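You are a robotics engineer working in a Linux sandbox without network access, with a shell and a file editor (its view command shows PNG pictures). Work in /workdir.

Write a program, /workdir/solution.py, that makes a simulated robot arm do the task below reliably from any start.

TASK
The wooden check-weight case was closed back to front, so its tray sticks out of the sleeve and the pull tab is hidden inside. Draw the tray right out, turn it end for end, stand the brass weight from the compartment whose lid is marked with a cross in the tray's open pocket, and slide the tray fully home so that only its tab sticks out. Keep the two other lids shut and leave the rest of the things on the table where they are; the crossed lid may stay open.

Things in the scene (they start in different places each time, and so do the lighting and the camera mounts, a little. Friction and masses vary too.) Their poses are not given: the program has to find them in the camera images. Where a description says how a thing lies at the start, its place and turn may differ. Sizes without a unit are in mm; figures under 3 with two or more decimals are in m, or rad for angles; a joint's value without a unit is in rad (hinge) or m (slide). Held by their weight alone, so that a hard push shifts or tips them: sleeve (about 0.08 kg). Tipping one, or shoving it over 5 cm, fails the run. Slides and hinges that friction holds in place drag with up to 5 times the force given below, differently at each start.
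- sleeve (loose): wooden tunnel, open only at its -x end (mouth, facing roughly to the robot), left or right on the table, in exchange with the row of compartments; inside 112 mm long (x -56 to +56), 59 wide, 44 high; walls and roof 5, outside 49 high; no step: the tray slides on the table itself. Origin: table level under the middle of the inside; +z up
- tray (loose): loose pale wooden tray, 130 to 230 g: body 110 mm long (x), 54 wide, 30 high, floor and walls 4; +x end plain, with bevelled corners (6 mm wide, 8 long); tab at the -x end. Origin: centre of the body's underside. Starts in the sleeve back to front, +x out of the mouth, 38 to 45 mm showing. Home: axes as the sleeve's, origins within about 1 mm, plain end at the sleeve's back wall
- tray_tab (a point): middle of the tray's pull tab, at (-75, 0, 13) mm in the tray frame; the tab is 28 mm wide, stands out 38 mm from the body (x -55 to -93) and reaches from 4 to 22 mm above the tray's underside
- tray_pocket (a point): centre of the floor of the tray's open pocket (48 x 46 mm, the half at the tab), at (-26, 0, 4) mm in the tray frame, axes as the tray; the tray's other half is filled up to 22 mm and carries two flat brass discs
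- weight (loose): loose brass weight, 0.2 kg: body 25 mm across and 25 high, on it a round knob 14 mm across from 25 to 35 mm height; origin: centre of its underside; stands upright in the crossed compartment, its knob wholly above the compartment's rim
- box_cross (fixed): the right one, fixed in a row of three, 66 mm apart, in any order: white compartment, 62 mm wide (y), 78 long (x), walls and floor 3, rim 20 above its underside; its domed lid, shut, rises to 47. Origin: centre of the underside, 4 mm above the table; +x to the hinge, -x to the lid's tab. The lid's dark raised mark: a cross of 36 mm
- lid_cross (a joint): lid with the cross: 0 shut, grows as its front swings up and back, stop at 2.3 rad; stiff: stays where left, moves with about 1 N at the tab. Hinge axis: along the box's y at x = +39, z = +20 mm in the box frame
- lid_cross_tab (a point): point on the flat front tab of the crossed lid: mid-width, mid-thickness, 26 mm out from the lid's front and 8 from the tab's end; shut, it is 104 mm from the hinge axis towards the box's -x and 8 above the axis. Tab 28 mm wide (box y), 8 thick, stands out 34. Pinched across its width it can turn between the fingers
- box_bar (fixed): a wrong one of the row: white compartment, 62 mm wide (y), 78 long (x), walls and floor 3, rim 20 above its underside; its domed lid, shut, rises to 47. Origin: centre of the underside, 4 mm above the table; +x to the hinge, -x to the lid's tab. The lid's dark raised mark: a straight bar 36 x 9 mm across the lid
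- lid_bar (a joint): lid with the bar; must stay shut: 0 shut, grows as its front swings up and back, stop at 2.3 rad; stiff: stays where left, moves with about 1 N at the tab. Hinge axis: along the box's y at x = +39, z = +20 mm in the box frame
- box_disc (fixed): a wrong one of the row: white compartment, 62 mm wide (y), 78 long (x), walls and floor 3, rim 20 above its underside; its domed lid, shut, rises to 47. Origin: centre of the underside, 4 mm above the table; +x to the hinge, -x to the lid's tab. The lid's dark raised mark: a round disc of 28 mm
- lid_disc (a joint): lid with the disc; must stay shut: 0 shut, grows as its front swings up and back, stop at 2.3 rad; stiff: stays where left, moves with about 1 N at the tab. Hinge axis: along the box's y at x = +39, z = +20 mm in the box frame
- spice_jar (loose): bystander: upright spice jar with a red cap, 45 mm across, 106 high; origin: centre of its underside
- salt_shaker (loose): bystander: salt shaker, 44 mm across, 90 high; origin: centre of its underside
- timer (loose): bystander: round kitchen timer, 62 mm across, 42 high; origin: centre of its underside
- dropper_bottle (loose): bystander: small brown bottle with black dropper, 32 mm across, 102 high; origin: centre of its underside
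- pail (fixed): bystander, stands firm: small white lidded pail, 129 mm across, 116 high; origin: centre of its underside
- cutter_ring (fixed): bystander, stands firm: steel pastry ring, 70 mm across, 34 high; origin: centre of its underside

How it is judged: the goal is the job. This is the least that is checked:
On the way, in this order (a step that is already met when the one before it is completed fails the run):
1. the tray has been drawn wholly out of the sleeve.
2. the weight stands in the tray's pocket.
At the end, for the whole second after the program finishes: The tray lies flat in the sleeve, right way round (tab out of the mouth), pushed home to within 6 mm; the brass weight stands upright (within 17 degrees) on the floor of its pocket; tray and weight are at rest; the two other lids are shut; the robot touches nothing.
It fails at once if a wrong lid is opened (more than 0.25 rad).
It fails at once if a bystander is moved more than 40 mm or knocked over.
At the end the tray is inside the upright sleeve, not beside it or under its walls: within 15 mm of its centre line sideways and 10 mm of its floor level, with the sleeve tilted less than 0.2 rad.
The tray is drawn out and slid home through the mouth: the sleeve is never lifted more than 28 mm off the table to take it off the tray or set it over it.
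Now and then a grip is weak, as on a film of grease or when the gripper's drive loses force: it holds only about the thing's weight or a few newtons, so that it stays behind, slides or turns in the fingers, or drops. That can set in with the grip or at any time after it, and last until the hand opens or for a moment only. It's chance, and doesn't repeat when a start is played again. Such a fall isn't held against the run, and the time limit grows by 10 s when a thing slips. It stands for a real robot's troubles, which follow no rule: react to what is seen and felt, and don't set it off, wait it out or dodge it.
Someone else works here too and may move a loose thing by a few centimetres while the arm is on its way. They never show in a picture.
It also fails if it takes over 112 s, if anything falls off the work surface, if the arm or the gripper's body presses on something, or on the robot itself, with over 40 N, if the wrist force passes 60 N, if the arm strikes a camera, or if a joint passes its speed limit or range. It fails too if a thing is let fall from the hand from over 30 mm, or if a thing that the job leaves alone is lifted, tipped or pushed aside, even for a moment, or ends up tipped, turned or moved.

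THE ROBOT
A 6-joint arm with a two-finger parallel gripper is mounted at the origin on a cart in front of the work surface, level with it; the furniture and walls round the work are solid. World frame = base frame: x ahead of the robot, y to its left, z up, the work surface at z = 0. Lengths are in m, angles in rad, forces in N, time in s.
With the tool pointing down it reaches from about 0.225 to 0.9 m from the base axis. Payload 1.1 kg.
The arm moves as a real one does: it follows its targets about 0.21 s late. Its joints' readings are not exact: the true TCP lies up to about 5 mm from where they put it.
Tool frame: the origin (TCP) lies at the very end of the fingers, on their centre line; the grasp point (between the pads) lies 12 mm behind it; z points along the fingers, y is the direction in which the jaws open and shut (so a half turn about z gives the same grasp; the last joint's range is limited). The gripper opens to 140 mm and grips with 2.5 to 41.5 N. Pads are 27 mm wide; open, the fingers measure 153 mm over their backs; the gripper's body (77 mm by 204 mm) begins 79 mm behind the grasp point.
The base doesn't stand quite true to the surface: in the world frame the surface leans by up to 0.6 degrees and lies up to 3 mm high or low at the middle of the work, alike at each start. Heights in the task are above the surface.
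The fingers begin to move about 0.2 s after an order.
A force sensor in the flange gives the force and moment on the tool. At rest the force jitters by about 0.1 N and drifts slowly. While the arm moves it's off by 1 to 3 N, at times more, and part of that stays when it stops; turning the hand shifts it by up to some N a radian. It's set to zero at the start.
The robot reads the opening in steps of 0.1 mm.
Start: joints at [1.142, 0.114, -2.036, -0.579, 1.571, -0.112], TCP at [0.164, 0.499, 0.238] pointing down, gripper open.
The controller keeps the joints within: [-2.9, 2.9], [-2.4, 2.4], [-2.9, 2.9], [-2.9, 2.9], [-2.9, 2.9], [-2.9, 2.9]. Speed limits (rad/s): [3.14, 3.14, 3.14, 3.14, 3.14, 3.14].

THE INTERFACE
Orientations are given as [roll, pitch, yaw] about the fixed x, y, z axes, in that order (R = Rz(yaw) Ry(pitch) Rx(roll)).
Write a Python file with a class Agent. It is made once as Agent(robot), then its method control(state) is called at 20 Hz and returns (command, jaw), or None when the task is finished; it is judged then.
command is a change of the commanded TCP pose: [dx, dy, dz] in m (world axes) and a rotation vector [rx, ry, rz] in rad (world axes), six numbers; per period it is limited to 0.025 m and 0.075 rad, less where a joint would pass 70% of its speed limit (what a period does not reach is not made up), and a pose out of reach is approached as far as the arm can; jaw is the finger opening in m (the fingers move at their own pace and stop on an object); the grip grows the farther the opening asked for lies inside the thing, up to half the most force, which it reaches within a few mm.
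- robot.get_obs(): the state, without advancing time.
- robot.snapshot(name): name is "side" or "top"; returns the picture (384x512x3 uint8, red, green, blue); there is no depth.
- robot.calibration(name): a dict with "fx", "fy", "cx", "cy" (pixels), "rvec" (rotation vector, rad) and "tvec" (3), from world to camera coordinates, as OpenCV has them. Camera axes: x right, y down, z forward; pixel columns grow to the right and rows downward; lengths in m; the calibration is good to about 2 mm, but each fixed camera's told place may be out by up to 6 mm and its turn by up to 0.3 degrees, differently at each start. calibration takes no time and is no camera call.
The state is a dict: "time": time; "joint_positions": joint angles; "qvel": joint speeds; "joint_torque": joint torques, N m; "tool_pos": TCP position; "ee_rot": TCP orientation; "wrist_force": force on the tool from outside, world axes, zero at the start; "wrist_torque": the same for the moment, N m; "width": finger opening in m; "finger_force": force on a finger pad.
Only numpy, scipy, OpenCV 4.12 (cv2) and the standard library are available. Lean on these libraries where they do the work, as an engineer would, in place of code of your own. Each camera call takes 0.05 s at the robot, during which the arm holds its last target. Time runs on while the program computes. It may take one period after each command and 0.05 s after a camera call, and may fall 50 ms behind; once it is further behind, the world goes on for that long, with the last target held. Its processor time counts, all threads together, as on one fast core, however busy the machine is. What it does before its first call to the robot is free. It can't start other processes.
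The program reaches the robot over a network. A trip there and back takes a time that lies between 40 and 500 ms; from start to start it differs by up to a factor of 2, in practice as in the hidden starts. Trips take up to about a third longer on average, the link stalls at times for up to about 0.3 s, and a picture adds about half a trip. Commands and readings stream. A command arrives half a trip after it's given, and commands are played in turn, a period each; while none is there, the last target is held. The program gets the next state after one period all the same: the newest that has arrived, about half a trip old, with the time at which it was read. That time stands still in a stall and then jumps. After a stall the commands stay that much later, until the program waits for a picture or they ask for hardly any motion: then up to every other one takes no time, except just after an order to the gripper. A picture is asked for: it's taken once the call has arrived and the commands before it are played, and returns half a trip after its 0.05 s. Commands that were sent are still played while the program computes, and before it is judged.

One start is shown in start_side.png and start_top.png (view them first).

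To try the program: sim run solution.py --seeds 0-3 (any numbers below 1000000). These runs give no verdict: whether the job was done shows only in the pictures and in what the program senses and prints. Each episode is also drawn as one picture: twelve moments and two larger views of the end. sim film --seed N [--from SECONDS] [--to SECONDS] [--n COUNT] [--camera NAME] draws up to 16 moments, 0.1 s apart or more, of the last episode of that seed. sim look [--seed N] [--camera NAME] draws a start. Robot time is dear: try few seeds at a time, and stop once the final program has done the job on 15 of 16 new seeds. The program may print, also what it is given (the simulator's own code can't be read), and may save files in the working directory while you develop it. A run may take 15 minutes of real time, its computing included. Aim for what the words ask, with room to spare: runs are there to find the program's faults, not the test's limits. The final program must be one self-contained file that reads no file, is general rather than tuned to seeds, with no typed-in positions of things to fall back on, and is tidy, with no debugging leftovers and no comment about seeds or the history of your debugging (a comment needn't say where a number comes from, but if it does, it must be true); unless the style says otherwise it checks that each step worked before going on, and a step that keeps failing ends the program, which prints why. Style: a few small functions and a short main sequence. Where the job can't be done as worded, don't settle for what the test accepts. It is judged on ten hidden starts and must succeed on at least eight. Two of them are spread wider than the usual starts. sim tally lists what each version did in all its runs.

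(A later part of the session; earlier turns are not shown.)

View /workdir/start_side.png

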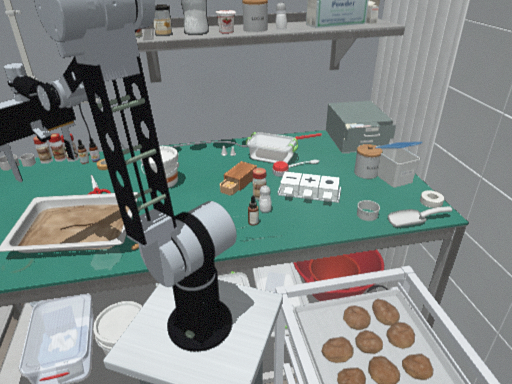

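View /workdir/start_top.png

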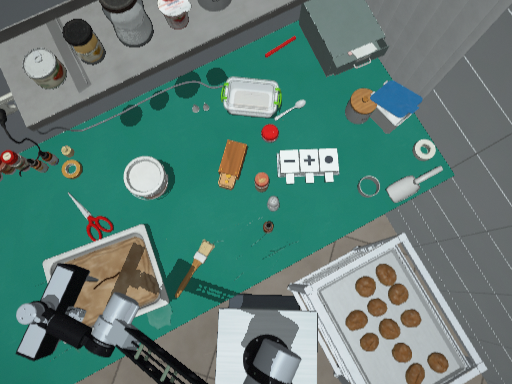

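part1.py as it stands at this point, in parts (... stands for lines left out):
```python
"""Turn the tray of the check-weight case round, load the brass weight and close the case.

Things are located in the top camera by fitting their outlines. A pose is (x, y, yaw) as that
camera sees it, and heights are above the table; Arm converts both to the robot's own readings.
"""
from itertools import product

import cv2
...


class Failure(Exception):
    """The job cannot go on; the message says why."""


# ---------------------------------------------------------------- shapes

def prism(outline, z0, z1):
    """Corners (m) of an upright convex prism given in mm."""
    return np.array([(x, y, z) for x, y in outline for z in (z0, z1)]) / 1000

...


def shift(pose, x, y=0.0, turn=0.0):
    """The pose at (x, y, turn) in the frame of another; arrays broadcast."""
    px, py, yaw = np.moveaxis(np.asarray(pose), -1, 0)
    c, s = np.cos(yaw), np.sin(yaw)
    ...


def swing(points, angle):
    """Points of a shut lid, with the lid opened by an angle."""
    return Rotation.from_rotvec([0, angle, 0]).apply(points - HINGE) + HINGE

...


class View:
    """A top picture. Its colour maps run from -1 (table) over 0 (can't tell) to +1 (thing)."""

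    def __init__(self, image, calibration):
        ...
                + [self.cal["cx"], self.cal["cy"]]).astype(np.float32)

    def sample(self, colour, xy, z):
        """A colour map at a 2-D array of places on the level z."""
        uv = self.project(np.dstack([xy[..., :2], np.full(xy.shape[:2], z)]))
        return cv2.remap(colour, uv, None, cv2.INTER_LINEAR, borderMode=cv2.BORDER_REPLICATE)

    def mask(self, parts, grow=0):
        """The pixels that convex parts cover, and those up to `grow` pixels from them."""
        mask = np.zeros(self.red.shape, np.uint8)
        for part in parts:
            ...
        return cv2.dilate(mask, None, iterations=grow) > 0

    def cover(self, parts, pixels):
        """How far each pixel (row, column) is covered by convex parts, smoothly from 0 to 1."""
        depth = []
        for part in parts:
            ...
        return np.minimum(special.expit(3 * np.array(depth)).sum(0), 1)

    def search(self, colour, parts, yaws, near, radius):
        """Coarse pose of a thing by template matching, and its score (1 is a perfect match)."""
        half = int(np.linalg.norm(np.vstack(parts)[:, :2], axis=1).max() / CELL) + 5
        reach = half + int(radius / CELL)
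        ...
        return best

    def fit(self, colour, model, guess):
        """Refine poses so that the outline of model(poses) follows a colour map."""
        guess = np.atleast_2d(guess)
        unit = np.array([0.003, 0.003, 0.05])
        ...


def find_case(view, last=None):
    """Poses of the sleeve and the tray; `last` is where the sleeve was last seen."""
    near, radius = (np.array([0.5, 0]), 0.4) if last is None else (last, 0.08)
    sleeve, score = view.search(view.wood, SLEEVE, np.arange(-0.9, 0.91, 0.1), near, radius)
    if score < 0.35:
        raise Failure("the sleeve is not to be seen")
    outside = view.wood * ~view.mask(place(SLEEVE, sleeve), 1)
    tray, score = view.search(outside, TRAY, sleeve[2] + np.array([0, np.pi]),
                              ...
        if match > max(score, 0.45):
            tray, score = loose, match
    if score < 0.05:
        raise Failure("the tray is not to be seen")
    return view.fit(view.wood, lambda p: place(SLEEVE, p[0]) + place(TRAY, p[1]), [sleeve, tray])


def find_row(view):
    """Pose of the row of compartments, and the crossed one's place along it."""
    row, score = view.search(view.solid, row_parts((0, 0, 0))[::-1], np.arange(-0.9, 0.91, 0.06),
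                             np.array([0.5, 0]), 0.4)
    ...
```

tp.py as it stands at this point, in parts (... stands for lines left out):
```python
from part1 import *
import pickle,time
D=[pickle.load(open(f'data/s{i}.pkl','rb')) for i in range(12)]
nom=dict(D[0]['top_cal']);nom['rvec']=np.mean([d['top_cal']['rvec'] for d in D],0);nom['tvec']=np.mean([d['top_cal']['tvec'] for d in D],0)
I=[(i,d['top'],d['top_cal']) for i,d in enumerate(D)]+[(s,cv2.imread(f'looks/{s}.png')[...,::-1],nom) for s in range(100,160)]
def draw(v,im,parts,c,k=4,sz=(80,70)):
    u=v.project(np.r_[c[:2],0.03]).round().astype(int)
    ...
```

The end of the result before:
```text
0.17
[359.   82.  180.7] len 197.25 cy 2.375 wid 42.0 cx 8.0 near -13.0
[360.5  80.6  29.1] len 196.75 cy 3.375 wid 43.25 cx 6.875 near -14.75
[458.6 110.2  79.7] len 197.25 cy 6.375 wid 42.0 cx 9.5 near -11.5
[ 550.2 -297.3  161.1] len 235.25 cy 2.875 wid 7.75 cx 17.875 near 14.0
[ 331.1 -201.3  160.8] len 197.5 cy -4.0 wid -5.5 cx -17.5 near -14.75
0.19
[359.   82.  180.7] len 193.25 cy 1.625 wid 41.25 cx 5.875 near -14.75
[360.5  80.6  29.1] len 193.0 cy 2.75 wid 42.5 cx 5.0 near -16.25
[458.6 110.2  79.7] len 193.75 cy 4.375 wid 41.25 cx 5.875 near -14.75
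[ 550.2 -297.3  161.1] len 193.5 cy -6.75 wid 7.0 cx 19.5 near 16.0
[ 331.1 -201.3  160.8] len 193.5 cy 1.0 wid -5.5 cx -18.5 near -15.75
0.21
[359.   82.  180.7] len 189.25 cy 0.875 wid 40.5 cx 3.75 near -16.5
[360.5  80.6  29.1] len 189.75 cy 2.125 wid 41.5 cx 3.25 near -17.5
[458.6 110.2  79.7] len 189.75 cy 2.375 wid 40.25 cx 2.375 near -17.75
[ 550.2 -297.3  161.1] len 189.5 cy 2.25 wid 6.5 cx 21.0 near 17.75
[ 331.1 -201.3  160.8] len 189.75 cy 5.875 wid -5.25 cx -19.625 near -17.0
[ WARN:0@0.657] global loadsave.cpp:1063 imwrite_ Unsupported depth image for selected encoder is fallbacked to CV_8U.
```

```bash
cd /workdir; cat > solution.py <<'E'
"""Turn the tray of the check-weight case round, load the brass weight and close the case.

Things are located in the top camera by fitting their outlines. A pose is (x, y, yaw) as that
camera sees it, and heights are above the table; Arm converts both to the robot's own readings.
Whatever takes time is a generator that yields one command per period.
"""
from itertools import product

import cv2
import numpy as np
from scipy import ndimage, optimize, special
from scipy.sparse import coo_array, csgraph
from scipy.spatial.transform import Rotation


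class Failure(Exception):
    """The job cannot go on; the message says why."""


class Mishap(Exception):
    """One attempt at a step went wrong; the step is looked at and tried again."""


# ---------------------------------------------------------------- shapes and poses

def prism(outline, z0, z1):
    """Corners (m) of an upright convex prism given in mm."""
    return np.array([(x, y, z) for x, y in outline for z in (z0, z1)]) / 1000


def block(x0, x1, half_width, z0, z1):
    return prism(product((x0, x1), (-half_width, half_width)), z0, z1)


def cylinder(radius, z0, z1):
    turns = np.arange(12) * np.pi / 6
    return prism(radius * np.c_[np.cos(turns), np.sin(turns)], z0, z1)


SLEEVE = [block(-56, 61, 34.5, 0, 49)]
TRAY = [prism([(-55, -27), (47, -27), (55, -21), (55, 21), (47, 27), (-55, 27)], 0, 30),
        block(-93, -55, 14, 4, 22)]
MOUTH, NOSE, TAIL, POCKET, TRAY_TAB = -0.056, 0.055, -0.093, -0.026, -0.077
WEIGHT = [cylinder(12.5, 0, 25), cylinder(7, 25, 35)]
LID = [block(-39, 39, 31, 24, 51), block(-73, -39, 14, 28, 36)]
CROSS = [block(-18, 18, 4.5, 51, 52), block(-4.5, 4.5, 18, 51, 52)]
ROW_BASE = [block(-39, 39, 97, 4, 24), block(-43, 43, 105, 0, 4)]
SLOTS = (-0.066, 0.0, 0.066)
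HINGE, LID_TAB = np.array([0.039, 0, 0.024]), np.array([-0.065, 0, 0.032])
BOX_FLOOR, POCKET_FLOOR = 0.007, 0.004

SHOULDER, UPPER_ARM, FOREARM, WRIST, SIDEWAYS, TOOL = 0.2455, 0.4368, 0.3802, 0.1538, 0.0587, 0.233
PLATE_HEIGHT, PLATE_HALF_WIDTH = 0.203, 0.021     # the light plate on top of the gripper's body
MIN_REACH = 0.31                                  # nearer than this the elbow is almost folded

# Heights of the finger tips. The low ones keep the gripper's body above the bystanders.
TRAVEL, TRAY_GRIP, TAB_GRIP, KNOB_GRIP, TRAY_LIFT = 0.14, 0.019, 0.0165, 0.027, 0.008


def wrap(angle, period=2 * np.pi):
    return (angle + period / 2) % period - period / 2


def shift(pose, x, y=0.0, turn=0.0):
    """The pose at (x, y, turn) in the frame of another; arrays broadcast."""
    px, py, yaw = np.moveaxis(np.asarray(pose), -1, 0)
    c, s = np.cos(yaw), np.sin(yaw)
    return np.stack(np.broadcast_arrays(px + c * x - s * y, py + s * x + c * y, yaw + turn), -1)


def relative(pose, frame):
    dx, dy, turn = pose - frame
    return np.r_[shift([0, 0, -frame[2]], dx, dy)[:2], wrap(turn)]


def place(parts, pose, level=0.0):
    return [np.c_[shift(pose, p[:, 0], p[:, 1])[:, :2], p[:, 2] + level] for p in parts]


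def swing(points, angle):
    """Points of a shut lid, with the lid opened by an angle."""
    return Rotation.from_rotvec([0, angle, 0]).apply(points - HINGE) + HINGE


def row_parts(row, slots=SLOTS):
    return [p for y in slots for p in place(LID, shift(row, 0, y))] + place(ROW_BASE, row)


def joints(x, y, yaw, z):
    """Joints 1, 2, 3, 4 and 6 with the tool pointing down."""
    reach = np.sqrt(x ** 2 + y ** 2 - SIDEWAYS ** 2)
    out, up = reach - WRIST, z + TOOL - SHOULDER
    base = np.arctan2(y, x) - np.arctan2(SIDEWAYS, reach)
    bend = np.arccos(np.clip((out ** 2 + up ** 2 - UPPER_ARM ** 2 - FOREARM ** 2)
                             / (2 * UPPER_ARM * FOREARM), -1, 1))
    lean = np.arctan2(out, up) - np.arctan2(FOREARM * np.sin(bend), UPPER_ARM + FOREARM * np.cos(bend))
    return np.array([base, lean, -bend, np.pi / 2 - lean - bend, base - yaw])


def arm_parts(pose, z):
    """Convex parts that enclose the arm, to tell what it hides from the camera."""
    base, lean = joints(*pose, z)[:2]
    elbow = (UPPER_ARM * np.sin(lean), 0.04, SHOULDER + UPPER_ARM * np.cos(lean))
    wrist = (np.hypot(*pose[:2]) - WRIST, 0.01, z + TOOL)
    links = [np.vstack([block(-55, 55, 95, -50, 50) + elbow, block(-40, 40, 70, -40, 40) + end])
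             for end in (wrist, (0, 0.02, SHOULDER))]
    return (place([block(-28, 28, 108, 90, 205), block(-30, 30, 50, 0, 90)], pose, z)
            + place([block(-180, 30, 30, 200, 285)], (*pose[:2], base), z) + place(links, (0, 0, base)))


# ---------------------------------------------------------------- vision

class View:
    """A top picture. Its colour maps run from -1 (table) over 0 (can't tell) to +1 (thing)."""

    def __init__(self, image, calibration):
        self.cal = calibration
        self.rotation = cv2.Rodrigues(np.asarray(calibration["rvec"], float))[0]
        self.red, self.green, blue = red, green, blue = cv2.split(image.astype(np.float32))
        greenness = (green - red) / (green + red + 20)
        self.bare = (greenness > 0.17) & (green > 0.9 * blue)
        patches = cv2.morphologyEx(np.uint8(self.bare), cv2.MORPH_OPEN, np.ones((7, 7)))
        self.table = cv2.fillConvexPoly(0 * patches, cv2.convexHull(cv2.findNonZero(patches)), 1)
        self.solid = np.clip((0.17 - greenness) / 0.12, -1, 1)
        self.warm = ((red - blue) / (red + blue + 20) > 0.18) & (green > 0.4 * red) & (self.table > 0)
        self.wood = np.where(cv2.dilate(np.uint8(self.warm), None),
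                             np.clip(1 - greenness / 0.1, -1, 1), np.minimum(self.solid, 0))
        self.brass = np.clip(((np.minimum(red, green) - blue) / (green + blue + 20) - 0.15) / 0.12, -1, 1)

    def project(self, points):
        q = points @ self.rotation.T + np.ravel(self.cal["tvec"])
        return (q[..., :2] / q[..., 2:] * [self.cal["fx"], self.cal["fy"]]
                + [self.cal["cx"], self.cal["cy"]]).astype(np.float32)

    def sample(self, colour, xy, z):
        """A colour map at a 2-D array of places on the level z."""
        uv = self.project(np.dstack([xy[..., :2], np.full(xy.shape[:2], z)]))
        return cv2.remap(np.float32(colour), uv, None, cv2.INTER_LINEAR)

    def darkness(self):
        """How much darker each pixel is than its surroundings: picks out the lids' marks."""
        return 1 - self.green / (ndimage.grey_closing(self.green, 13) + 1)

    def mask(self, parts, grow=0):
        """The pixels that convex parts cover, and those up to `grow` pixels from them."""
        mask = np.zeros(self.red.shape, np.uint8)
        for part in parts:
            cv2.fillConvexPoly(mask, np.int32(16 * cv2.convexHull(self.project(part))), 1, shift=4)
        return cv2.dilate(mask, None, iterations=grow) > 0

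    def cover(self, parts, pixels):
        """How far each pixel (row, column) is covered by convex parts, smoothly from 0 to 1."""
        depth = []
        for part in parts:
            hull = cv2.convexHull(self.project(part)[:, ::-1].copy())[:, 0].astype(float)
            inward = (np.roll(hull, -1, 0) - hull) @ [[0, 1], [-1, 0]]
            inward /= np.linalg.norm(inward, axis=1, keepdims=True) + 1e-9
            depth.append((inward @ pixels.T - (inward * hull).sum(1, keepdims=True)).min(0))
        return np.minimum(special.expit(3 * np.array(depth)).sum(0), 1)

    def search(self, colour, parts, yaws, near, radius, level=0.0, cell=0.003):
        """Coarse pose of a thing by template matching, and its score (1 is a perfect match)."""
        half = int(np.linalg.norm(np.vstack(parts)[:, :2], axis=1).max() / cell) + 5
        reach = half + int(radius / cell)
        offsets = cell * (np.moveaxis(np.indices((2 * reach + 1,) * 2), 0, -1) - reach)
        plan = self.sample(colour, near[:2] + offsets, level + 0.7 * parts[0][:, 2].max())
        allowed = np.uint8(np.linalg.norm(offsets, axis=2) < radius)
        best = (None, -np.inf)
        for yaw in yaws:
            shape = np.zeros((2 * half + 1,) * 2, np.float32)
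            for part in place(parts, (0, 0, yaw)):
                cv2.fillConvexPoly(shape, cv2.convexHull(np.int32(part[:, 1::-1] / cell + half + 0.5)), 1)
            border = cv2.dilate(shape, None, iterations=4) - shape
            score = cv2.filter2D(plan, -1, shape) - cv2.filter2D(np.maximum(plan, 0), -1, 1.5 * border)
            _, top, _, (j, i) = cv2.minMaxLoc(score / shape.sum(), allowed)
            if top > best[1]:
                best = (np.r_[near[:2] + offsets[i, j], yaw], top)
        return best

    def fit(self, colour, model, guess):
        """Refine poses so that the outline of model(poses) follows a colour map."""
        guess = np.atleast_2d(guess)
        unit = np.array([0.003, 0.003, 0.05])
        pixels = np.argwhere(self.mask(model(guess), 4))
        seen = colour[tuple(pixels.T)]

        def poses(x):
            return guess + unit * (x.reshape(-1, 3) - 10)

        def misfit(x):
            return np.r_[seen * (self.cover(model(poses(x)), pixels) - (seen > 0)), 0.1 * (x - 10)]

        return poses(optimize.least_squares(misfit, np.full(guess.size, 10.0), diff_step=0.003,
                                            ftol=1e-4, max_nfev=20).x)


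WORK_MIDDLE, WORK_RADIUS = np.array([0.5, 0.0]), 0.42     # searched at the start


def find_case(view, last=None):
    """Poses of the sleeve and the tray; `last` is where the sleeve was last seen."""
    near, radius = (WORK_MIDDLE, WORK_RADIUS) if last is None else (last, 0.08)
    sleeve, score = view.search(view.wood, SLEEVE, np.arange(-0.9, 0.91, 0.1), near, radius)
    if score < 0.35:
        raise Failure("the sleeve is not to be seen")
    outside = view.wood * ~view.mask(place(SLEEVE, sleeve), 1)
    tray, score = view.search(outside, TRAY, sleeve[2] + np.array([0, np.pi]), shift(sleeve, -0.06), 0.075)
    if last is not None:
        loose, match = view.search(outside, TRAY, np.arange(48) * np.pi / 24, shift(sleeve, -0.15),
                                   0.22, cell=0.004)
        if match > max(score, 0.45):
            tray, score = loose, match
    if score < 0.04:
        raise Failure("the tray is not to be seen")
    return view.fit(view.wood, lambda p: place(SLEEVE, p[0]) + place(TRAY, p[1]), [sleeve, tray])


def find_row(view):
    """Pose of the row of compartments, and the crossed one's place along it."""
    row, score = view.search(view.solid, row_parts((0, 0, 0)), np.arange(-0.9, 0.91, 0.06),
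                             WORK_MIDDLE, WORK_RADIUS, cell=0.004)
    row = view.fit(view.solid, lambda p: row_parts(p[0]), row)[0]
    spots = np.array([[13, -13, 9, 9, -9, -9], [0, 0, 9, -9, 9, -9]]) / 1000   # two arms, four gaps
    dark = view.sample(view.darkness(), shift(row, spots[0], spots[1] + np.c_[list(SLOTS)]), 0.052)
    crossed = dark[:, :2].mean(1) - dark[:, 2:].mean(1)
    if score < 0.6 or crossed.max() < 0.2:
        raise Failure("the crossed compartment is not to be seen")
    return row, SLOTS[crossed.argmax()]


def find_lid_angle(view, row, slot):
    """The crossed lid's angle, from its outline and, while that faces the camera, its mark."""
    angles = np.arange(0, 2.31, 0.03)
    box, rest = shift(row, 0, slot), row_parts(row, [y for y in SLOTS if y != slot])
    lids = [place([swing(p, a) for p in LID], box) for a in angles]
    pixels = np.argwhere(view.mask(sum(lids, []), 1) & ~view.mask(rest))
    solid, dark = view.solid[tuple(pixels.T)], view.darkness()
    scores = []
    for angle, lid in zip(angles, lids):
        mark = view.mask(place([swing(p, angle) for p in CROSS], box))
        scores.append(view.cover(lid, pixels) @ solid + 4 * (angle < 1.2) * (dark[mark] - 0.25).sum())
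    return angles[np.argmax(scores)]


def find_weight(view, near, radius, level, hidden=()):
    """Pose of the weight standing on a level, or None."""
    brass = np.where(view.mask(hidden), -1, view.brass)
    weight, score = view.search(brass, WEIGHT, [0], near, radius, level, cell=0.002)
    return view.fit(brass, lambda p: place(WEIGHT, p[0], level), weight)[0] if score > 0.3 else None


def find_hand(view, pose, z):
    """Where the camera sees the hand, from the ends and the near edge of its light plate."""
    def edge(profile):
        return steps[np.argmax(profile < 0.42 * np.median(profile[:12]))]

    steps = np.arange(0, 0.05, 0.00025)
    wings = np.r_[-0.078:-0.055:0.001, 0.055:0.078:0.001][:, None]
    x = PLATE_HALF_WIDTH - edge(view.sample(view.red, shift(pose, -steps, wings), z + PLATE_HEIGHT).mean(0))
    across = x + np.r_[-0.012:0.012:0.001][:, None]
    left, right = (edge(view.sample(view.red, shift(pose, across, side * (0.07 + steps)),
                                    z + PLATE_HEIGHT).mean(0)) for side in (1, -1))
    if abs(left + right - 0.051) > 0.006 or abs(x) > 0.018:
        raise Mishap("the hand is not to be made out in the picture")
    return shift(pose, x, (left - right) / 2)


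# ---------------------------------------------------------------- free space

class Map:
    """Where the table is bare. What the arm hides is kept from earlier pictures."""
    CELL, CORNER = 0.004, np.array([0.15, -0.55])
    CELLS = CORNER + CELL * np.moveaxis(np.indices((180, 280)), 0, -1)

    def __init__(self, view):
        self.table = view.sample(view.table, self.CELLS, 0) > 0.5
        self.to_edge = self.distances(self.table)
        self.bare = np.zeros_like(self.table)

    def distances(self, free):
        return self.CELL * (ndimage.distance_transform_edt(free) - ndimage.distance_transform_edt(~free))

    def update(self, view, arm, ignored):
        bare = view.sample(view.bare | view.mask(ignored, 2), self.CELLS, 0) > 0.5
        hidden = view.sample(view.mask(arm, 3), self.CELLS, 0) > 0
        self.bare = bare | (self.bare & hidden)

    def clearance(self):
        """Distance to the nearest thing on the table."""
        things = ndimage.binary_opening(~self.bare & (self.to_edge > 0.006), np.ones((2, 2)))
        return self.distances(~things)

    def at(self, field, xy):
        index = np.moveaxis((xy[..., :2] - self.CORNER) / self.CELL, -1, 0)
        return ndimage.map_coordinates(field, index, order=1, mode="nearest")

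    def route(self, start, end):
        """A short way between two places that keeps away from things and from the table's edge."""
        reach = np.linalg.norm(self.CELLS, axis=2) - MIN_REACH + 0.04
        room = np.minimum.reduce([self.clearance(), self.to_edge, reach]).ravel()
        cost = 1 + np.exp(np.minimum((0.06 - room) / 0.008, 12))
        number = np.arange(room.size).reshape(self.bare.shape)
        tails = np.tile(number[:-1, 1:-1].ravel(), 4)
        steps = np.repeat([[0, 1], [1, -1], [1, 0], [1, 1]], len(tails) // 4, axis=0)
        heads = tails + steps @ [number.shape[1], 1]
        graph = coo_array((np.hypot(*steps.T) * (cost[tails] + cost[heads]), (tails, heads)),
                          shape=(room.size,) * 2)
        first, last = (number[tuple(np.int32((p[:2] - self.CORNER) / self.CELL + 0.5))] for p in (start, end))
        following = csgraph.dijkstra(graph, False, last, return_predecessors=True)[1]
        way = [first]
        while way[-1] != last:
            way.append(following[way[-1]])
        if room[way].min() < 0.012:
            raise Failure("there is no free way across the table")
        return cv2.approxPolyDP(np.float32(self.CELLS.reshape(-1, 2)[way]), 0.004, False)[:, 0]


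def glide(start, end, count=12):
    """Tray poses from one to another, turning about the middle of its length; arrays broadcast."""
    middle = (NOSE + TAIL) / 2
    return shift(np.linspace(*np.broadcast_arrays(shift(start, middle), shift(end, middle)), count), -middle)


def turning_place(space, start, lined_up, sleeve):
    """Where to put the tray down half turned, with most room on the way there and on from there."""
    outline = np.array([(x, y) for x in (-55, -35, -15, 5, 25, 47) for y in (-27, 27)]
                       + [(55, 0), (-93, -14), (-93, 14), (30, 40), (30, -40), (-10, 40), (-10, -40)]) / 1000
    dx, dy, turn = np.meshgrid(np.r_[-0.24:0.0:0.012], np.r_[-0.18:0.181:0.012], [-np.pi / 2, np.pi / 2])
    places = shift(sleeve, dx.ravel(), dy.ravel(), turn.ravel())
    origins = np.tile(start, (len(places), 1))
    origins[:, 2] = places[:, 2] + wrap(start[2] - places[:, 2])
    poses = np.concatenate([glide(origins, places, 9), glide(places, lined_up, 9)])
    points = shift(poses[:, :, None], *outline.T)
    local = shift([0, 0, -sleeve[2]], points[..., 0] - sleeve[0], points[..., 1] - sleeve[1])
    to_sleeve = np.maximum(abs(local[..., 0] - 0.0025) - 0.0585, abs(local[..., 1]) - 0.0345)
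    room = np.minimum(space.at(space.clearance(), points), to_sleeve).min(2)
    inside = np.minimum(space.at(space.to_edge, poses) - 0.015,
                        np.linalg.norm(shift(poses, 0.015)[..., :2], axis=2) - MIN_REACH)
    cost = ((np.exp(-room / 0.008) + np.exp(-inside / 0.01)).mean(0)
            + 0.1 * np.linalg.norm((places - lined_up)[:, :2], axis=1))
    best = cost.argmin()
    if room[8, best] < 0.003:
        raise Failure("there is no room to turn the tray")
    return places[best]


# ---------------------------------------------------------------- the arm

class Arm:
    """Moves the hand, pointing down. Points are (x, y, yaw, z)."""

    def __init__(self, state):
        self.state, self.jaw = state, 0.08
        self.target = self.reading()
        self.sites = []      # (place, robot's reading minus camera pose and height) where measured
        self.held = None     # width of the thing in the hand

    def reading(self):
        x, y, z = self.state["tool_pos"]
        angles = self.state["joint_positions"]
        return np.array([x, y, angles[0] - angles[5], z])

    def bias(self, point):
        if not self.sites:
            return np.zeros(4)
        places, biases = map(np.array, zip(*self.sites))
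        return np.average(biases, axis=0, weights=1 / (((places - point[:2]) ** 2).sum(1) + 1e-4))

    def here(self):
        return self.target - self.bias(self.target)

    def step(self, target):
        dx, dy, turn, dz = target - self.target
        self.target = target
        yield np.array([dx, dy, dz, 0, 0, turn])
        if self.held and abs(self.state["width"] - self.held) > 0.004:
            raise Mishap("the grip slipped")

    def wait(self, seconds, done=lambda: False):
        for _ in range(round(seconds * 20)):
            if done():
                return
            yield from self.step(self.target)

    def settle(self):
        yield from self.wait(1.5, lambda: np.all(abs(self.reading() - self.target)
                                                 < [0.0012, 0.0012, 0.006, 0.0012]))

    def move(self, *points, speed=0.35):
        """Follow straight lines through the points, well within the joints' speeds."""
        knots = np.array([self.target] + [p + self.bias(p) for p in np.array(points)])
        path = np.vstack([np.linspace(a, b, 20) for a, b in zip(knots, knots[1:])])
        spans = np.maximum.reduce([np.linalg.norm(np.diff(path[:, [0, 1, 3]], axis=0), axis=1) / speed,
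                                   abs(np.diff(path[:, 2])) / 1.4,
                                   abs(np.diff(joints(*path.T))).max(0) / 1.8])
        times = np.r_[0, np.cumsum(spans + 1e-9)]
        ticks = np.linspace(0, times[-1], int(times[-1] * 20) + 2)
        for tick in ndimage.uniform_filter1d(np.pad(ticks, 2, "edge"), 5, mode="nearest")[1:]:
            yield from self.step(np.array([np.interp(tick, times, column) for column in path.T]))

    def lift(self, z, speed=0.3):
        yield from self.move(np.r_[self.here()[:3], z], speed=speed)

    def travel(self, pose):
        """Go to above a pose, over everything on the table."""
        if self.here()[3] < TRAVEL - 0.005:
            yield from self.lift(TRAVEL)
        yield from self.move(np.r_[pose, TRAVEL])

    def feel_down(self, z):
        """Creep down until something is met, at most to z. Returns the reading's height there, or None."""
        yield from self.settle()
        forces = []
        for _ in range(4):
            forces.append(self.state["wrist_force"][2])
            yield from self.step(self.target)
        floor = z + self.bias(self.target)[3]
        for _ in range(160):
            height = self.reading()[3]
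            if self.state["wrist_force"][2] > np.mean(forces) + 3:
                yield from self.step(np.r_[self.target[:3], height + 0.0005])
                return height
            if height < floor + 0.0008:
                break
            # The arm is stiff: the target must never be far ahead of the newest reading.
            lower = max(self.target[3] - 0.0003, height - 0.0025, floor)
            yield from self.step(np.r_[self.target[:3], min(lower, self.target[3])])
        return None

    def grip(self, width, squeeze=0.008):
        """Close on a thing of known width and check that it is there."""
        self.jaw = width - squeeze
        yield from self.wait(1.6, lambda: self.state["finger_force"] > 5
                             and self.state["width"] < width + 0.003)
        yield from self.wait(0.2)
        if abs(self.state["width"] - width) > 0.003 or self.state["finger_force"] < 2:
            raise Mishap("the fingers did not get a grip")
        self.held = self.state["width"]

    def release(self, play=0.016):
        self.held = None
        self.jaw = self.state["width"] + play
        yield from self.wait(1.2, lambda: self.state["width"] > self.jaw - play / 2)


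def hand_yaw(pose, turn=0.0):
    """The yaw that grips across a pose and leaves the last joint most room for a turn."""
    base = joints(*pose, 0)[0]
    return base - turn / 2 + wrap(pose[2] - base + turn / 2, np.pi)


# ---------------------------------------------------------------- the job

class Job:
    def __init__(self, robot, arm):
        self.robot, self.arm = robot, arm
        self.view = self.picture()
        self.sleeve, self.tray = find_case(self.view)
        self.row, self.slot = find_row(self.view)
        self.box = shift(self.row, 0, self.slot)
        self.lid, self.weight, self.level = 0.0, None, BOX_FLOOR
        self.space = Map(self.view)
        self.update_map()

    # -- looking

    def picture(self):
        return View(self.robot.snapshot("top"), self.robot.calibration("top"))

    def case_parts(self):
        return place(SLEEVE, self.sleeve) + place(TRAY, self.tray)

    def update_map(self):
        here = self.arm.here()
        self.space.update(self.view, arm_parts(here[:3], here[3]), self.case_parts())

    def look(self, parts, then):
        """Take a picture from where the arm hides none of the parts, on the way to the pose `then`."""
        here = self.arm.here()
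        spots = shift((*then[:2], 0), *np.mgrid[-0.27:0.01:0.03, -0.27:0.28:0.03].reshape(2, -1), then[2])
        spots = spots[np.hypot(spots[:, 0], spots[:, 1]) > MIN_REACH]
        detour = sum(np.linalg.norm(spots[:, :2] - p[:2], axis=1) for p in (here, then))
        wanted, best = self.view.mask(parts, 2), (np.inf, None)
        for spot in spots[detour.argsort()]:
            hidden = (self.view.mask(arm_parts(spot, TRAVEL)) & wanted).sum()
            if hidden < best[0]:
                best = (hidden, spot)
            if hidden == 0:
                break
        yield from self.arm.travel(best[1])
        yield from self.arm.wait(0.15)
        self.view = self.picture()

    def look_at_case(self):
        turn = wrap(self.sleeve[2] - self.tray[2])
        yaw = hand_yaw(self.tray, turn) if abs(turn) < 2.1 else hand_yaw(self.tray)
        yield from self.look(self.case_parts(), np.r_[self.tray[:2], yaw])
        self.sleeve, self.tray = find_case(self.view, self.sleeve)
        self.update_map()

    def look_at_box(self):
        yield from self.look(place([block(-75, 125, 31, 24, 60)], self.box), self.box)
        self.lid = find_lid_angle(self.view, self.row, self.slot)
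        self.update_map()

    def check_unmoved(self, parts):
        """A last glance, with the hand in the way: is the wood still where it was?"""
        now, before = self.picture(), self.view
        changed = ((now.bare & before.warm) | (now.warm & before.bare)) & now.mask(parts, 12)
        if cv2.erode(np.uint8(changed), np.ones((2, 2))).sum() > 5:
            raise Mishap("something has been moved")

    def calibrate(self, pose, z):
        """Tie the camera to the arm over a surface of known height: see the hand, then touch down."""
        arm = self.arm
        arm.jaw = 0.0
        yield from arm.travel(pose)
        yield from arm.lift(z + 0.03)
        yield from arm.settle()
        view = self.picture()
        yield from arm.wait(0.05)
        reading = arm.reading()
        bias = np.r_[reading[:3] - find_hand(view, reading[:3], reading[3]), arm.bias(reading)[3]]
        arm.sites.append((pose[:2], bias))
        yield from arm.move(np.r_[pose, z + 0.008], speed=0.1)
        height = yield from arm.feel_down(z - 0.012)
        if height is None:
            arm.sites.pop()
            raise Mishap("no surface was felt where one was seen")
        bias[3] = height - z

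    # -- handling

    def pick(self, pose, z, width, play, squeeze=0.008):
        """Come down round a thing with `play` between the fingers, and grip it."""
        self.arm.jaw = width + play
        yield from self.arm.travel(pose)
        yield from self.arm.lift(max(z + 0.02, 0.06))
        self.check_unmoved(self.case_parts())
        yield from self.arm.move(np.r_[pose, z], speed=0.12)
        yield from self.arm.settle()
        yield from self.arm.grip(width, squeeze)

    def pick_tray(self, along, turn):
        """Grip and raise the tray. Returns the function that moves it through poses of its own."""
        start, pose = self.tray, shift(self.tray, along)
        pose[2] = hand_yaw(pose, turn)
        yield from self.pick(pose, TRAY_GRIP, 0.054, 0.022)
        yield from self.arm.lift(TRAY_GRIP + TRAY_LIFT, 0.08)

        def carry(poses, speed):
            points = shift(poses, along)
            points[:, 2] = np.unwrap(np.r_[self.arm.here()[2], points[:, 2] - start[2] + pose[2]])[1:]
            self.tray = poses[-1]
            yield from self.arm.move(*[np.r_[p, TRAY_GRIP + TRAY_LIFT] for p in points], speed=speed)
        return carry

    def put_down(self, z):
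        yield from self.arm.lift(z + 0.003, 0.1)
        yield from self.arm.feel_down(z)
        yield from self.arm.release()

    # -- where the job stands

    def depth(self, along):
        """How far a point on the tray's axis is inside the sleeve; -1 if it is beside the opening."""
        x, y, _ = relative(shift(self.tray, along), self.sleeve)
        return x - MOUTH if abs(y) < 0.03 else -1

    def tray_is_out(self):
        return self.depth(TAIL) < 0 and abs(wrap(self.tray[2] - self.sleeve[2])) < 2.1

    def tray_is_entered(self):
        return self.depth(NOSE) > 0.018 and abs(wrap(self.tray[2] - self.sleeve[2])) < 0.2

    def tray_is_home(self):
        return self.tray_is_entered() and self.depth(TAIL) > TAIL - MOUTH - 0.003

    def lined_up(self):
        return shift(self.sleeve, MOUTH - NOSE - 0.015)

    # -- steps

    def draw_tray(self):
        """Draw the tray out and put it down turned half way: the wrist cannot do it all at once."""
        inside = self.depth(TAIL) > -0.005
        drawn = shift(self.sleeve, MOUTH + TAIL - 0.01, 0, np.pi) if inside else self.tray
        if inside:
            self.tray = np.r_[shift(self.tray, NOSE)[:2], drawn[2]]
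            self.tray = shift(self.tray, -NOSE)
        across = turning_place(self.space, drawn, self.lined_up(), self.sleeve)
        turn = wrap(across[2] - drawn[2])
        carry = yield from self.pick_tray(max(0, self.depth(0) + 0.019), turn)
        yield from carry(np.array([drawn]), 0.1)
        yield from carry(glide(drawn, np.r_[across[:2], drawn[2] + turn]), 0.15)
        yield from self.put_down(TRAY_GRIP)

    def enter_tray(self):
        """Turn the tray the rest of the way and start its plain end into the sleeve."""
        turn = wrap(self.sleeve[2] - self.tray[2])
        self.tray[2] = self.sleeve[2] - turn
        carry = yield from self.pick_tray(-0.012, turn)
        yield from carry(glide(self.tray, self.lined_up()), 0.15)
        yield from self.arm.lift(TRAY_GRIP + 0.004, 0.08)
        self.check_unmoved(place(SLEEVE, shift(self.sleeve, 0.04)))
        yield from self.arm.move(np.r_[shift(self.lined_up(), 0.053 - 0.012)[:2], self.arm.here()[2:]], speed=0.05)
        self.tray = shift(self.lined_up(), 0.053)
        yield from self.put_down(TRAY_GRIP)

    def open_lid(self):
        arc = []
        for angle in np.linspace(self.lid, 2.1, 24):
            x, _, z = swing(LID_TAB, angle)
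            arc.append(np.r_[shift(self.box, x), z - 0.004 - 0.004 * np.sin(angle)])
        yield from self.pick(arc[0][:3], arc[0][3], 0.028, 0.022, 0.005)
        yield from self.arm.move(*arc, speed=0.09)
        yield from self.arm.settle()
        yield from self.arm.release()
        yield from self.arm.lift(TRAVEL + 0.02)

    def look_for_weight(self):
        yield from self.look_at_box()
        self.weight = find_weight(self.view, self.box, 0.03, BOX_FLOOR)
        if self.weight is None:
            raise Failure("the weight is not to be seen")

    def load_weight(self):
        grip = np.r_[self.weight[:2], self.box[2]]
        pocket = shift(self.tray, POCKET)
        way = self.space.route(shift(self.box, -0.085), pocket)
        yaws = np.linspace(grip[2], wrap(pocket[2]), len(way))
        yield from self.pick(grip, self.level + KNOB_GRIP, 0.014, 0.018)
        yield from self.arm.lift(0.036 + KNOB_GRIP, 0.1)
        yield from self.arm.move(*np.c_[way, yaws, np.full(len(way), 0.036 + KNOB_GRIP)], speed=0.2)
        yield from self.arm.move(np.r_[pocket[:2], yaws[-1], 0.036 + KNOB_GRIP])
        self.check_unmoved(self.case_parts())
        yield from self.put_down(POCKET_FLOOR + KNOB_GRIP - 0.001)

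    def push_home(self):
        """Slide the tray in by its tab, a little further than home so that the sleeve gives way."""
        tab = np.r_[shift(self.tray, TRAY_TAB)[:2], self.sleeve[2]]
        yield from self.pick(tab, TAB_GRIP, 0.028, 0.022)
        yield from self.arm.move(np.r_[shift(self.sleeve, TRAY_TAB + 0.005), TAB_GRIP], speed=0.05)
        self.tray = self.sleeve.copy()
        yield from self.arm.settle()
        yield from self.arm.release()

    def achieve(self, what, act, look, done, tries=4):
        """Act and look again until a step is seen to be done."""
        why = "it is not seen to be done"
        for _ in range(tries):
            try:
                yield from act()
            except Mishap as mishap:
                why = str(mishap)
                print(f"{what}: {why}")
                yield from self.arm.release()
            yield from look()
            if done():
                return
        raise Failure(f"{what} keeps failing: {why}")

    def run(self):
        drawn = shift(self.sleeve, MOUTH + TAIL - 0.01, 0, np.pi)
        spot = turning_place(self.space, drawn, self.lined_up(), self.sleeve)
        yield from self.calibrate(np.r_[spot[:2], 0.25], 0.0)
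        yield from self.look_at_case()
        yield from self.achieve("drawing the tray out", self.draw_tray, self.look_at_case, self.tray_is_out)
        yield from self.achieve("turning the tray", self.enter_tray, self.look_at_case, self.tray_is_entered)
        yield from self.calibrate(shift(self.box, -0.058), 0.036)
        yield from self.achieve("opening the lid", self.open_lid, self.look_at_box, lambda: self.lid > 1.75)
        yield from self.look_for_weight()
        yield from self.achieve("loading the weight", self.load_weight, self.look_at_case, lambda: True)
        yield from self.achieve("sliding the tray home", self.push_home, self.look_at_case, self.tray_is_home)


class Agent:
    def __init__(self, robot):
        self.robot, self.arm, self.commands = robot, None, None

    def control(self, state):
        try:
            if self.arm is None:
                self.arm = Arm(state)
                self.commands = Job(self.robot, self.arm).run()
            self.arm.state = state
            return next(self.commands), self.arm.jaw
        except StopIteration:
            print("done")
        except Failure as failure:
            print(f"stopped: {failure}")
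        return None
E
cat > tp.py <<'E'
from solution import *
import pickle,time
D=[pickle.load(open(f'data/s{i}.pkl','rb')) for i in range(12)]
nom=dict(D[0]['top_cal']);nom['rvec']=np.mean([d['top_cal']['rvec'] for d in D],0);nom['tvec']=np.mean([d['top_cal']['tvec'] for d in D],0)
I=[(i,d['top'],d['top_cal']) for i,d in enumerate(D)]+[(s,cv2.imread(f'looks/{s}.png')[...,::-1],nom) for s in range(100,160)]
def outline(v,a,parts,col,k=2,o=(130,100)):
    for p in parts: cv2.polylines(a,[np.int32(16*((cv2.convexHull(v.project(p))-o+.5)*k-.5))],True,col,1,cv2.LINE_AA,4)
class R:
    def snapshot(s,n): return s.im
    def calibration(s,n): return s.c
if __name__=='__main__':
  T=[];np.set_printoptions(precision=3,suppress=True,linewidth=170)
  for s,im,c in I:
    r=R();r.im=im;r.c=c
    t=time.process_time();j=Job(r,Arm(D[0]['st']));t1=time.process_time();v=j.view
    sl,tr=find_case(v,j.sleeve);t2=time.process_time()
    drawn = shift(j.sleeve, MOUTH + TAIL - 0.01, 0, np.pi)
    a=cv2.resize(np.ascontiguousarray(im[100:300,130:400]),None,fx=1.5,fy=1.5);cv2.putText(a,str(s),(5,15),0,.5,(255,255,0))
    try:
        c=turning_place(j.space,drawn,j.lined_up(),j.sleeve);t3=time.process_time()
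        for p in list(glide(drawn,np.r_[c[:2],drawn[2]+wrap(c[2]-drawn[2])],4))+list(glide(c,j.lined_up(),4)): outline(v,a,place(TRAY,p),(255,0,255),1.5)
        w=j.space.route(shift(j.box,-.085),shift(j.lined_up(),.053+POCKET));t4=time.process_time()
        cv2.polylines(a,[np.int32((v.project(np.c_[w,0*w[:,0]])-(130,100))*1.5)],False,(255,255,0),1)
    except Failure as e: print(e)
    la=find_lid_angle(v,j.row,j.slot);t5=time.process_time()
    r=relative(tr,sl)
    print(s,'show %.1f'%((MOUTH-r[0]+NOSE)*1e3),c,la,np.diff([t,t1,t2,t3,t4,t5]).round(2))
    T.append(a)
  for k in range(3): cv2.imwrite(f'pics/z{k}.png',np.vstack([np.hstack(T[i:i+4]) for i in range(24*k,24*k+24,4)])[...,::-1])
E
OMP_NUM_THREADS=1 python3 tp.py
```

View /workdir/pics/z1.png

```text
0 show 38.5 [0.336 0.011 1.277] 0.0 [0.45 0.19 0.05 0.02 0.03]
1 show 44.5 [ 0.409 -0.157  1.836] 0.0 [0.44 0.19 0.03 0.02 0.03]
2 show 41.0 [0.447 0.232 1.332] 0.0 [0.43 0.19 0.03 0.02 0.03]
3 show 43.6 [ 0.418 -0.174  1.612] 0.0 [0.45 0.19 0.04 0.02 0.04]
4 show 39.9 [0.375 0.025 1.318] 0.0 [0.46 0.19 0.03 0.02 0.03]
5 show 36.3 [0.36  0.034 1.441] 0.0 [0.46 0.18 0.03 0.02 0.03]
6 show 43.9 [ 0.429  0.156 -1.642] 0.0 [0.44 0.19 0.03 0.02 0.03]
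7 show 40.7 [ 0.391 -0.099  1.402] 0.0 [0.46 0.19 0.03 0.02 0.03]
8 show 41.1 [0.427 0.094 1.743] 0.0 [0.46 0.2  0.03 0.02 0.03]
9 show 41.9 [ 0.415 -0.142  1.728] 0.0 [0.46 0.2  0.04 0.02 0.03]
10 show 38.3 [0.445 0.25  1.363] 0.0 [0.46 0.2  0.03 0.02 0.03]
11 show 41.3 [0.398 0.128 1.293] 0.0 [0.46 0.18 0.03 0.02 0.03]
100 show 43.3 [ 0.375  0.314 -1.758] 0.0 [0.45 0.19 0.03 0.02 0.03]
101 show 39.5 [ 0.416 -0.154  1.654] 0.03 [0.42 0.18 0.03 0.02 0.03]
102 show 44.5 [0.429 0.33  1.466] 0.0 [0.42 0.18 0.03 0.02 0.03]
103 show 39.6 [ 0.408 -0.147  1.76 ] 0.0 [0.43 0.18 0.03 0.02 0.03]
104 show 41.8 [ 0.506  0.291 -1.912] 0.03 [0.42 0.19 0.03 0.02 0.03]
105 show 42.6 [ 0.422  0.303 -1.554] 0.0 [0.43 0.18 0.03 0.02 0.03]
106 show 45.7 [ 0.424 -0.188  1.532] 0.0 [0.43 0.19 0.04 0.02 0.03]
107 show 38.3 [0.327 0.107 1.632] 0.0 [0.44 0.18 0.03 0.02 0.03]
108 show 40.6 [ 0.442  0.152 -1.769] 0.0 [0.42 0.18 0.03 0.02 0.03]
109 show 38.4 [ 0.389 -0.128  1.459] 0.0 [0.42 0.19 0.03 0.02 0.03]
110 show 40.5 [ 0.389 -0.172  1.514] 0.0 [0.44 0.19 0.03 0.02 0.03]
111 show 46.7 [0.444 0.155 1.668] 0.0 [0.44 0.19 0.03 0.02 0.03]
112 show 39.5 [ 0.33  -0.002 -1.925] 0.0 [0.44 0.18 0.03 0.02 0.03]
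there is no free way across the table
113 show 36.9 [ 0.346  0.058 -1.547] 0.0 [ 0.45  0.19  0.03 -0.7   0.75]
114 show 43.7 [ 0.402 -0.125  1.663] 0.0 [0.44 0.19 0.03 0.02 0.03]
115 show 41.1 [ 0.392 -0.186  1.693] 0.0 [0.43 0.18 0.04 0.02 0.03]
there is no room to turn the tray
116 show 42.6 {'fx': 408.75374183705156, 'fy': 408.75374183705156, 'cx': 259.5206404931469, 'cy': 190.09941001945091, 'rvec': array([ 2.092, -2.129,  0.21 ]), 'tvec': array([0.049, 0.516, 1.268])} 0.0 [ 0.43  0.19 -0.66  0.02  0.71]
117 show 39.3 [0.341 0.086 1.454] 0.0 [0.46 0.19 0.03 0.02 0.03]
118 show 36.2 [ 0.391 -0.089  1.379] 0.0 [0.42 0.18 0.03 0.02 0.03]
119 show 37.0 [ 0.413  0.155 -1.725] 0.03 [0.43 0.18 0.04 0.02 0.03]
120 show 39.6 [ 0.338  0.05  -1.478] 0.0 [0.44 0.19 0.03 0.02 0.03]
121 show 42.3 [0.323 0.093 1.735] 0.0 [0.43 0.19 0.03 0.02 0.03]
122 show 39.5 [0.427 0.274 1.484] 0.0 [0.46 0.19 0.03 0.02 0.04]
123 show 38.6 [ 0.486 -0.177  1.347] 0.0 [0.45 0.19 0.03 0.02 0.04]
124 show 41.9 [ 0.446 -0.103 -1.534] 0.0 [0.45 0.19 0.03 0.02 0.03]
125 show 43.2 [0.471 0.247 1.354] 0.0 [0.44 0.19 0.03 0.02 0.03]
126 show 46.2 [0.444 0.174 1.857] 0.0 [0.44 0.19 0.03 0.02 0.03]
127 show 45.2 [ 0.342  0.073 -1.342] 0.0 [0.43 0.18 0.03 0.02 0.03]
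128 show 42.5 [ 0.395 -0.106  1.528] 0.0 [0.46 0.19 0.03 0.02 0.03]
there is no room to turn the tray
129 show 43.9 {'fx': 408.75374183705156, 'fy': 408.75374183705156, 'cx': 259.5206404931469, 'cy': 190.09941001945091, 'rvec': array([ 2.092, -2.129,  0.21 ]), 'tvec': array([0.049, 0.516, 1.268])} 0.03 [ 0.47  0.2  -0.72  0.02  0.77]
130 show 42.7 [ 0.433 -0.074  1.522] 0.0 [0.47 0.2  0.03 0.02 0.04]
131 show 37.8 [ 0.482  0.365 -1.829] 0.0 [0.46 0.19 0.04 0.02 0.03]
132 show 41.7 [ 0.412 -0.111  1.747] 0.0 [0.44 0.18 0.03 0.02 0.03]
133 show 39.5 [ 0.377  0.291 -1.483] 0.0 [0.45 0.18 0.03 0.02 0.03]
134 show 43.9 [ 0.364 -0.153  1.618] 0.0 [0.44 0.19 0.03 0.02 0.03]
135 show 39.4 [0.429 0.121 1.829] 0.03 [0.43 0.18 0.03 0.02 0.03]
136 show 37.1 [ 0.425  0.301 -1.684] 0.0 [0.45 0.19 0.03 0.02 0.03]
137 show 41.9 [0.44  0.145 1.652] 0.0 [0.44 0.19 0.03 0.02 0.03]
138 show 39.6 [ 0.424  0.206 -1.275] 0.0 [0.45 0.18 0.03 0.02 0.03]
139 show 40.0 [0.373 0.019 1.217] 0.03 [0.44 0.19 0.03 0.02 0.03]
140 show 40.3 [ 0.392  0.321 -1.758] 0.0 [0.47 0.2  0.03 0.02 0.04]
141 show 40.5 [ 0.406 -0.065  1.431] 0.0 [0.45 0.2  0.03 0.02 0.04]
142 show 41.1 [ 0.433 -0.146 -1.284] 0.0 [0.47 0.19 0.03 0.02 0.04]
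143 show 41.8 [ 0.422  0.279 -1.472] 0.0 [0.46 0.19 0.03 0.02 0.04]
144 show 42.9 [ 0.397 -0.131  1.318] 0.0 [0.48 0.2  0.03 0.02 0.04]
145 show 38.0 [0.449 0.351 1.36 ] 0.0 [0.48 0.2  0.03 0.02 0.04]
146 show 43.4 [0.405 0.329 1.484] 0.0 [0.49 0.2  0.03 0.02 0.04]
147 show 44.5 [ 0.364 -0.024 -1.419] 0.03 [0.46 0.2  0.03 0.02 0.04]
148 show 40.0 [ 0.383 -0.116  1.52 ] 0.03 [0.47 0.21 0.03 0.02 0.04]
149 show 41.6 [ 0.427  0.138 -1.471] 0.0 [0.48 0.2  0.03 0.02 0.03]
150 show 41.8 [ 0.473  0.364 -1.754] 0.0 [0.48 0.2  0.04 0.02 0.04]
151 show 43.6 [ 0.414 -0.136  1.663] 0.0 [0.47 0.19 0.03 0.02 0.04]
152 show 40.1 [ 0.364 -0.088  1.56 ] 0.0 [0.46 0.2  0.03 0.02 0.03]
153 show 44.7 [ 0.402  0.322 -1.356] 0.0 [0.46 0.2  0.04 0.02 0.04]
154 show 44.3 [0.401 0.337 1.431] 0.0 [0.48 0.2  0.03 0.02 0.04]
155 show 43.7 [ 0.448  0.193 -1.537] 0.0 [0.47 0.21 0.03 0.02 0.04]
156 show 43.1 [ 0.355 -0.1    1.294] 0.0 [0.49 0.19 0.03 0.02 0.03]
157 show 38.8 [ 0.394 -0.115  1.464] 0.0 [0.48 0.21 0.03 0.02 0.04]
158 show 36.6 [ 0.471 -0.108 -1.57 ] 0.0 [0.5  0.21 0.04 0.02 0.04]
159 show 40.3 [ 0.383 -0.079  1.35 ] 0.0 [0.49 0.21 0.03 0.02 0.04]
```

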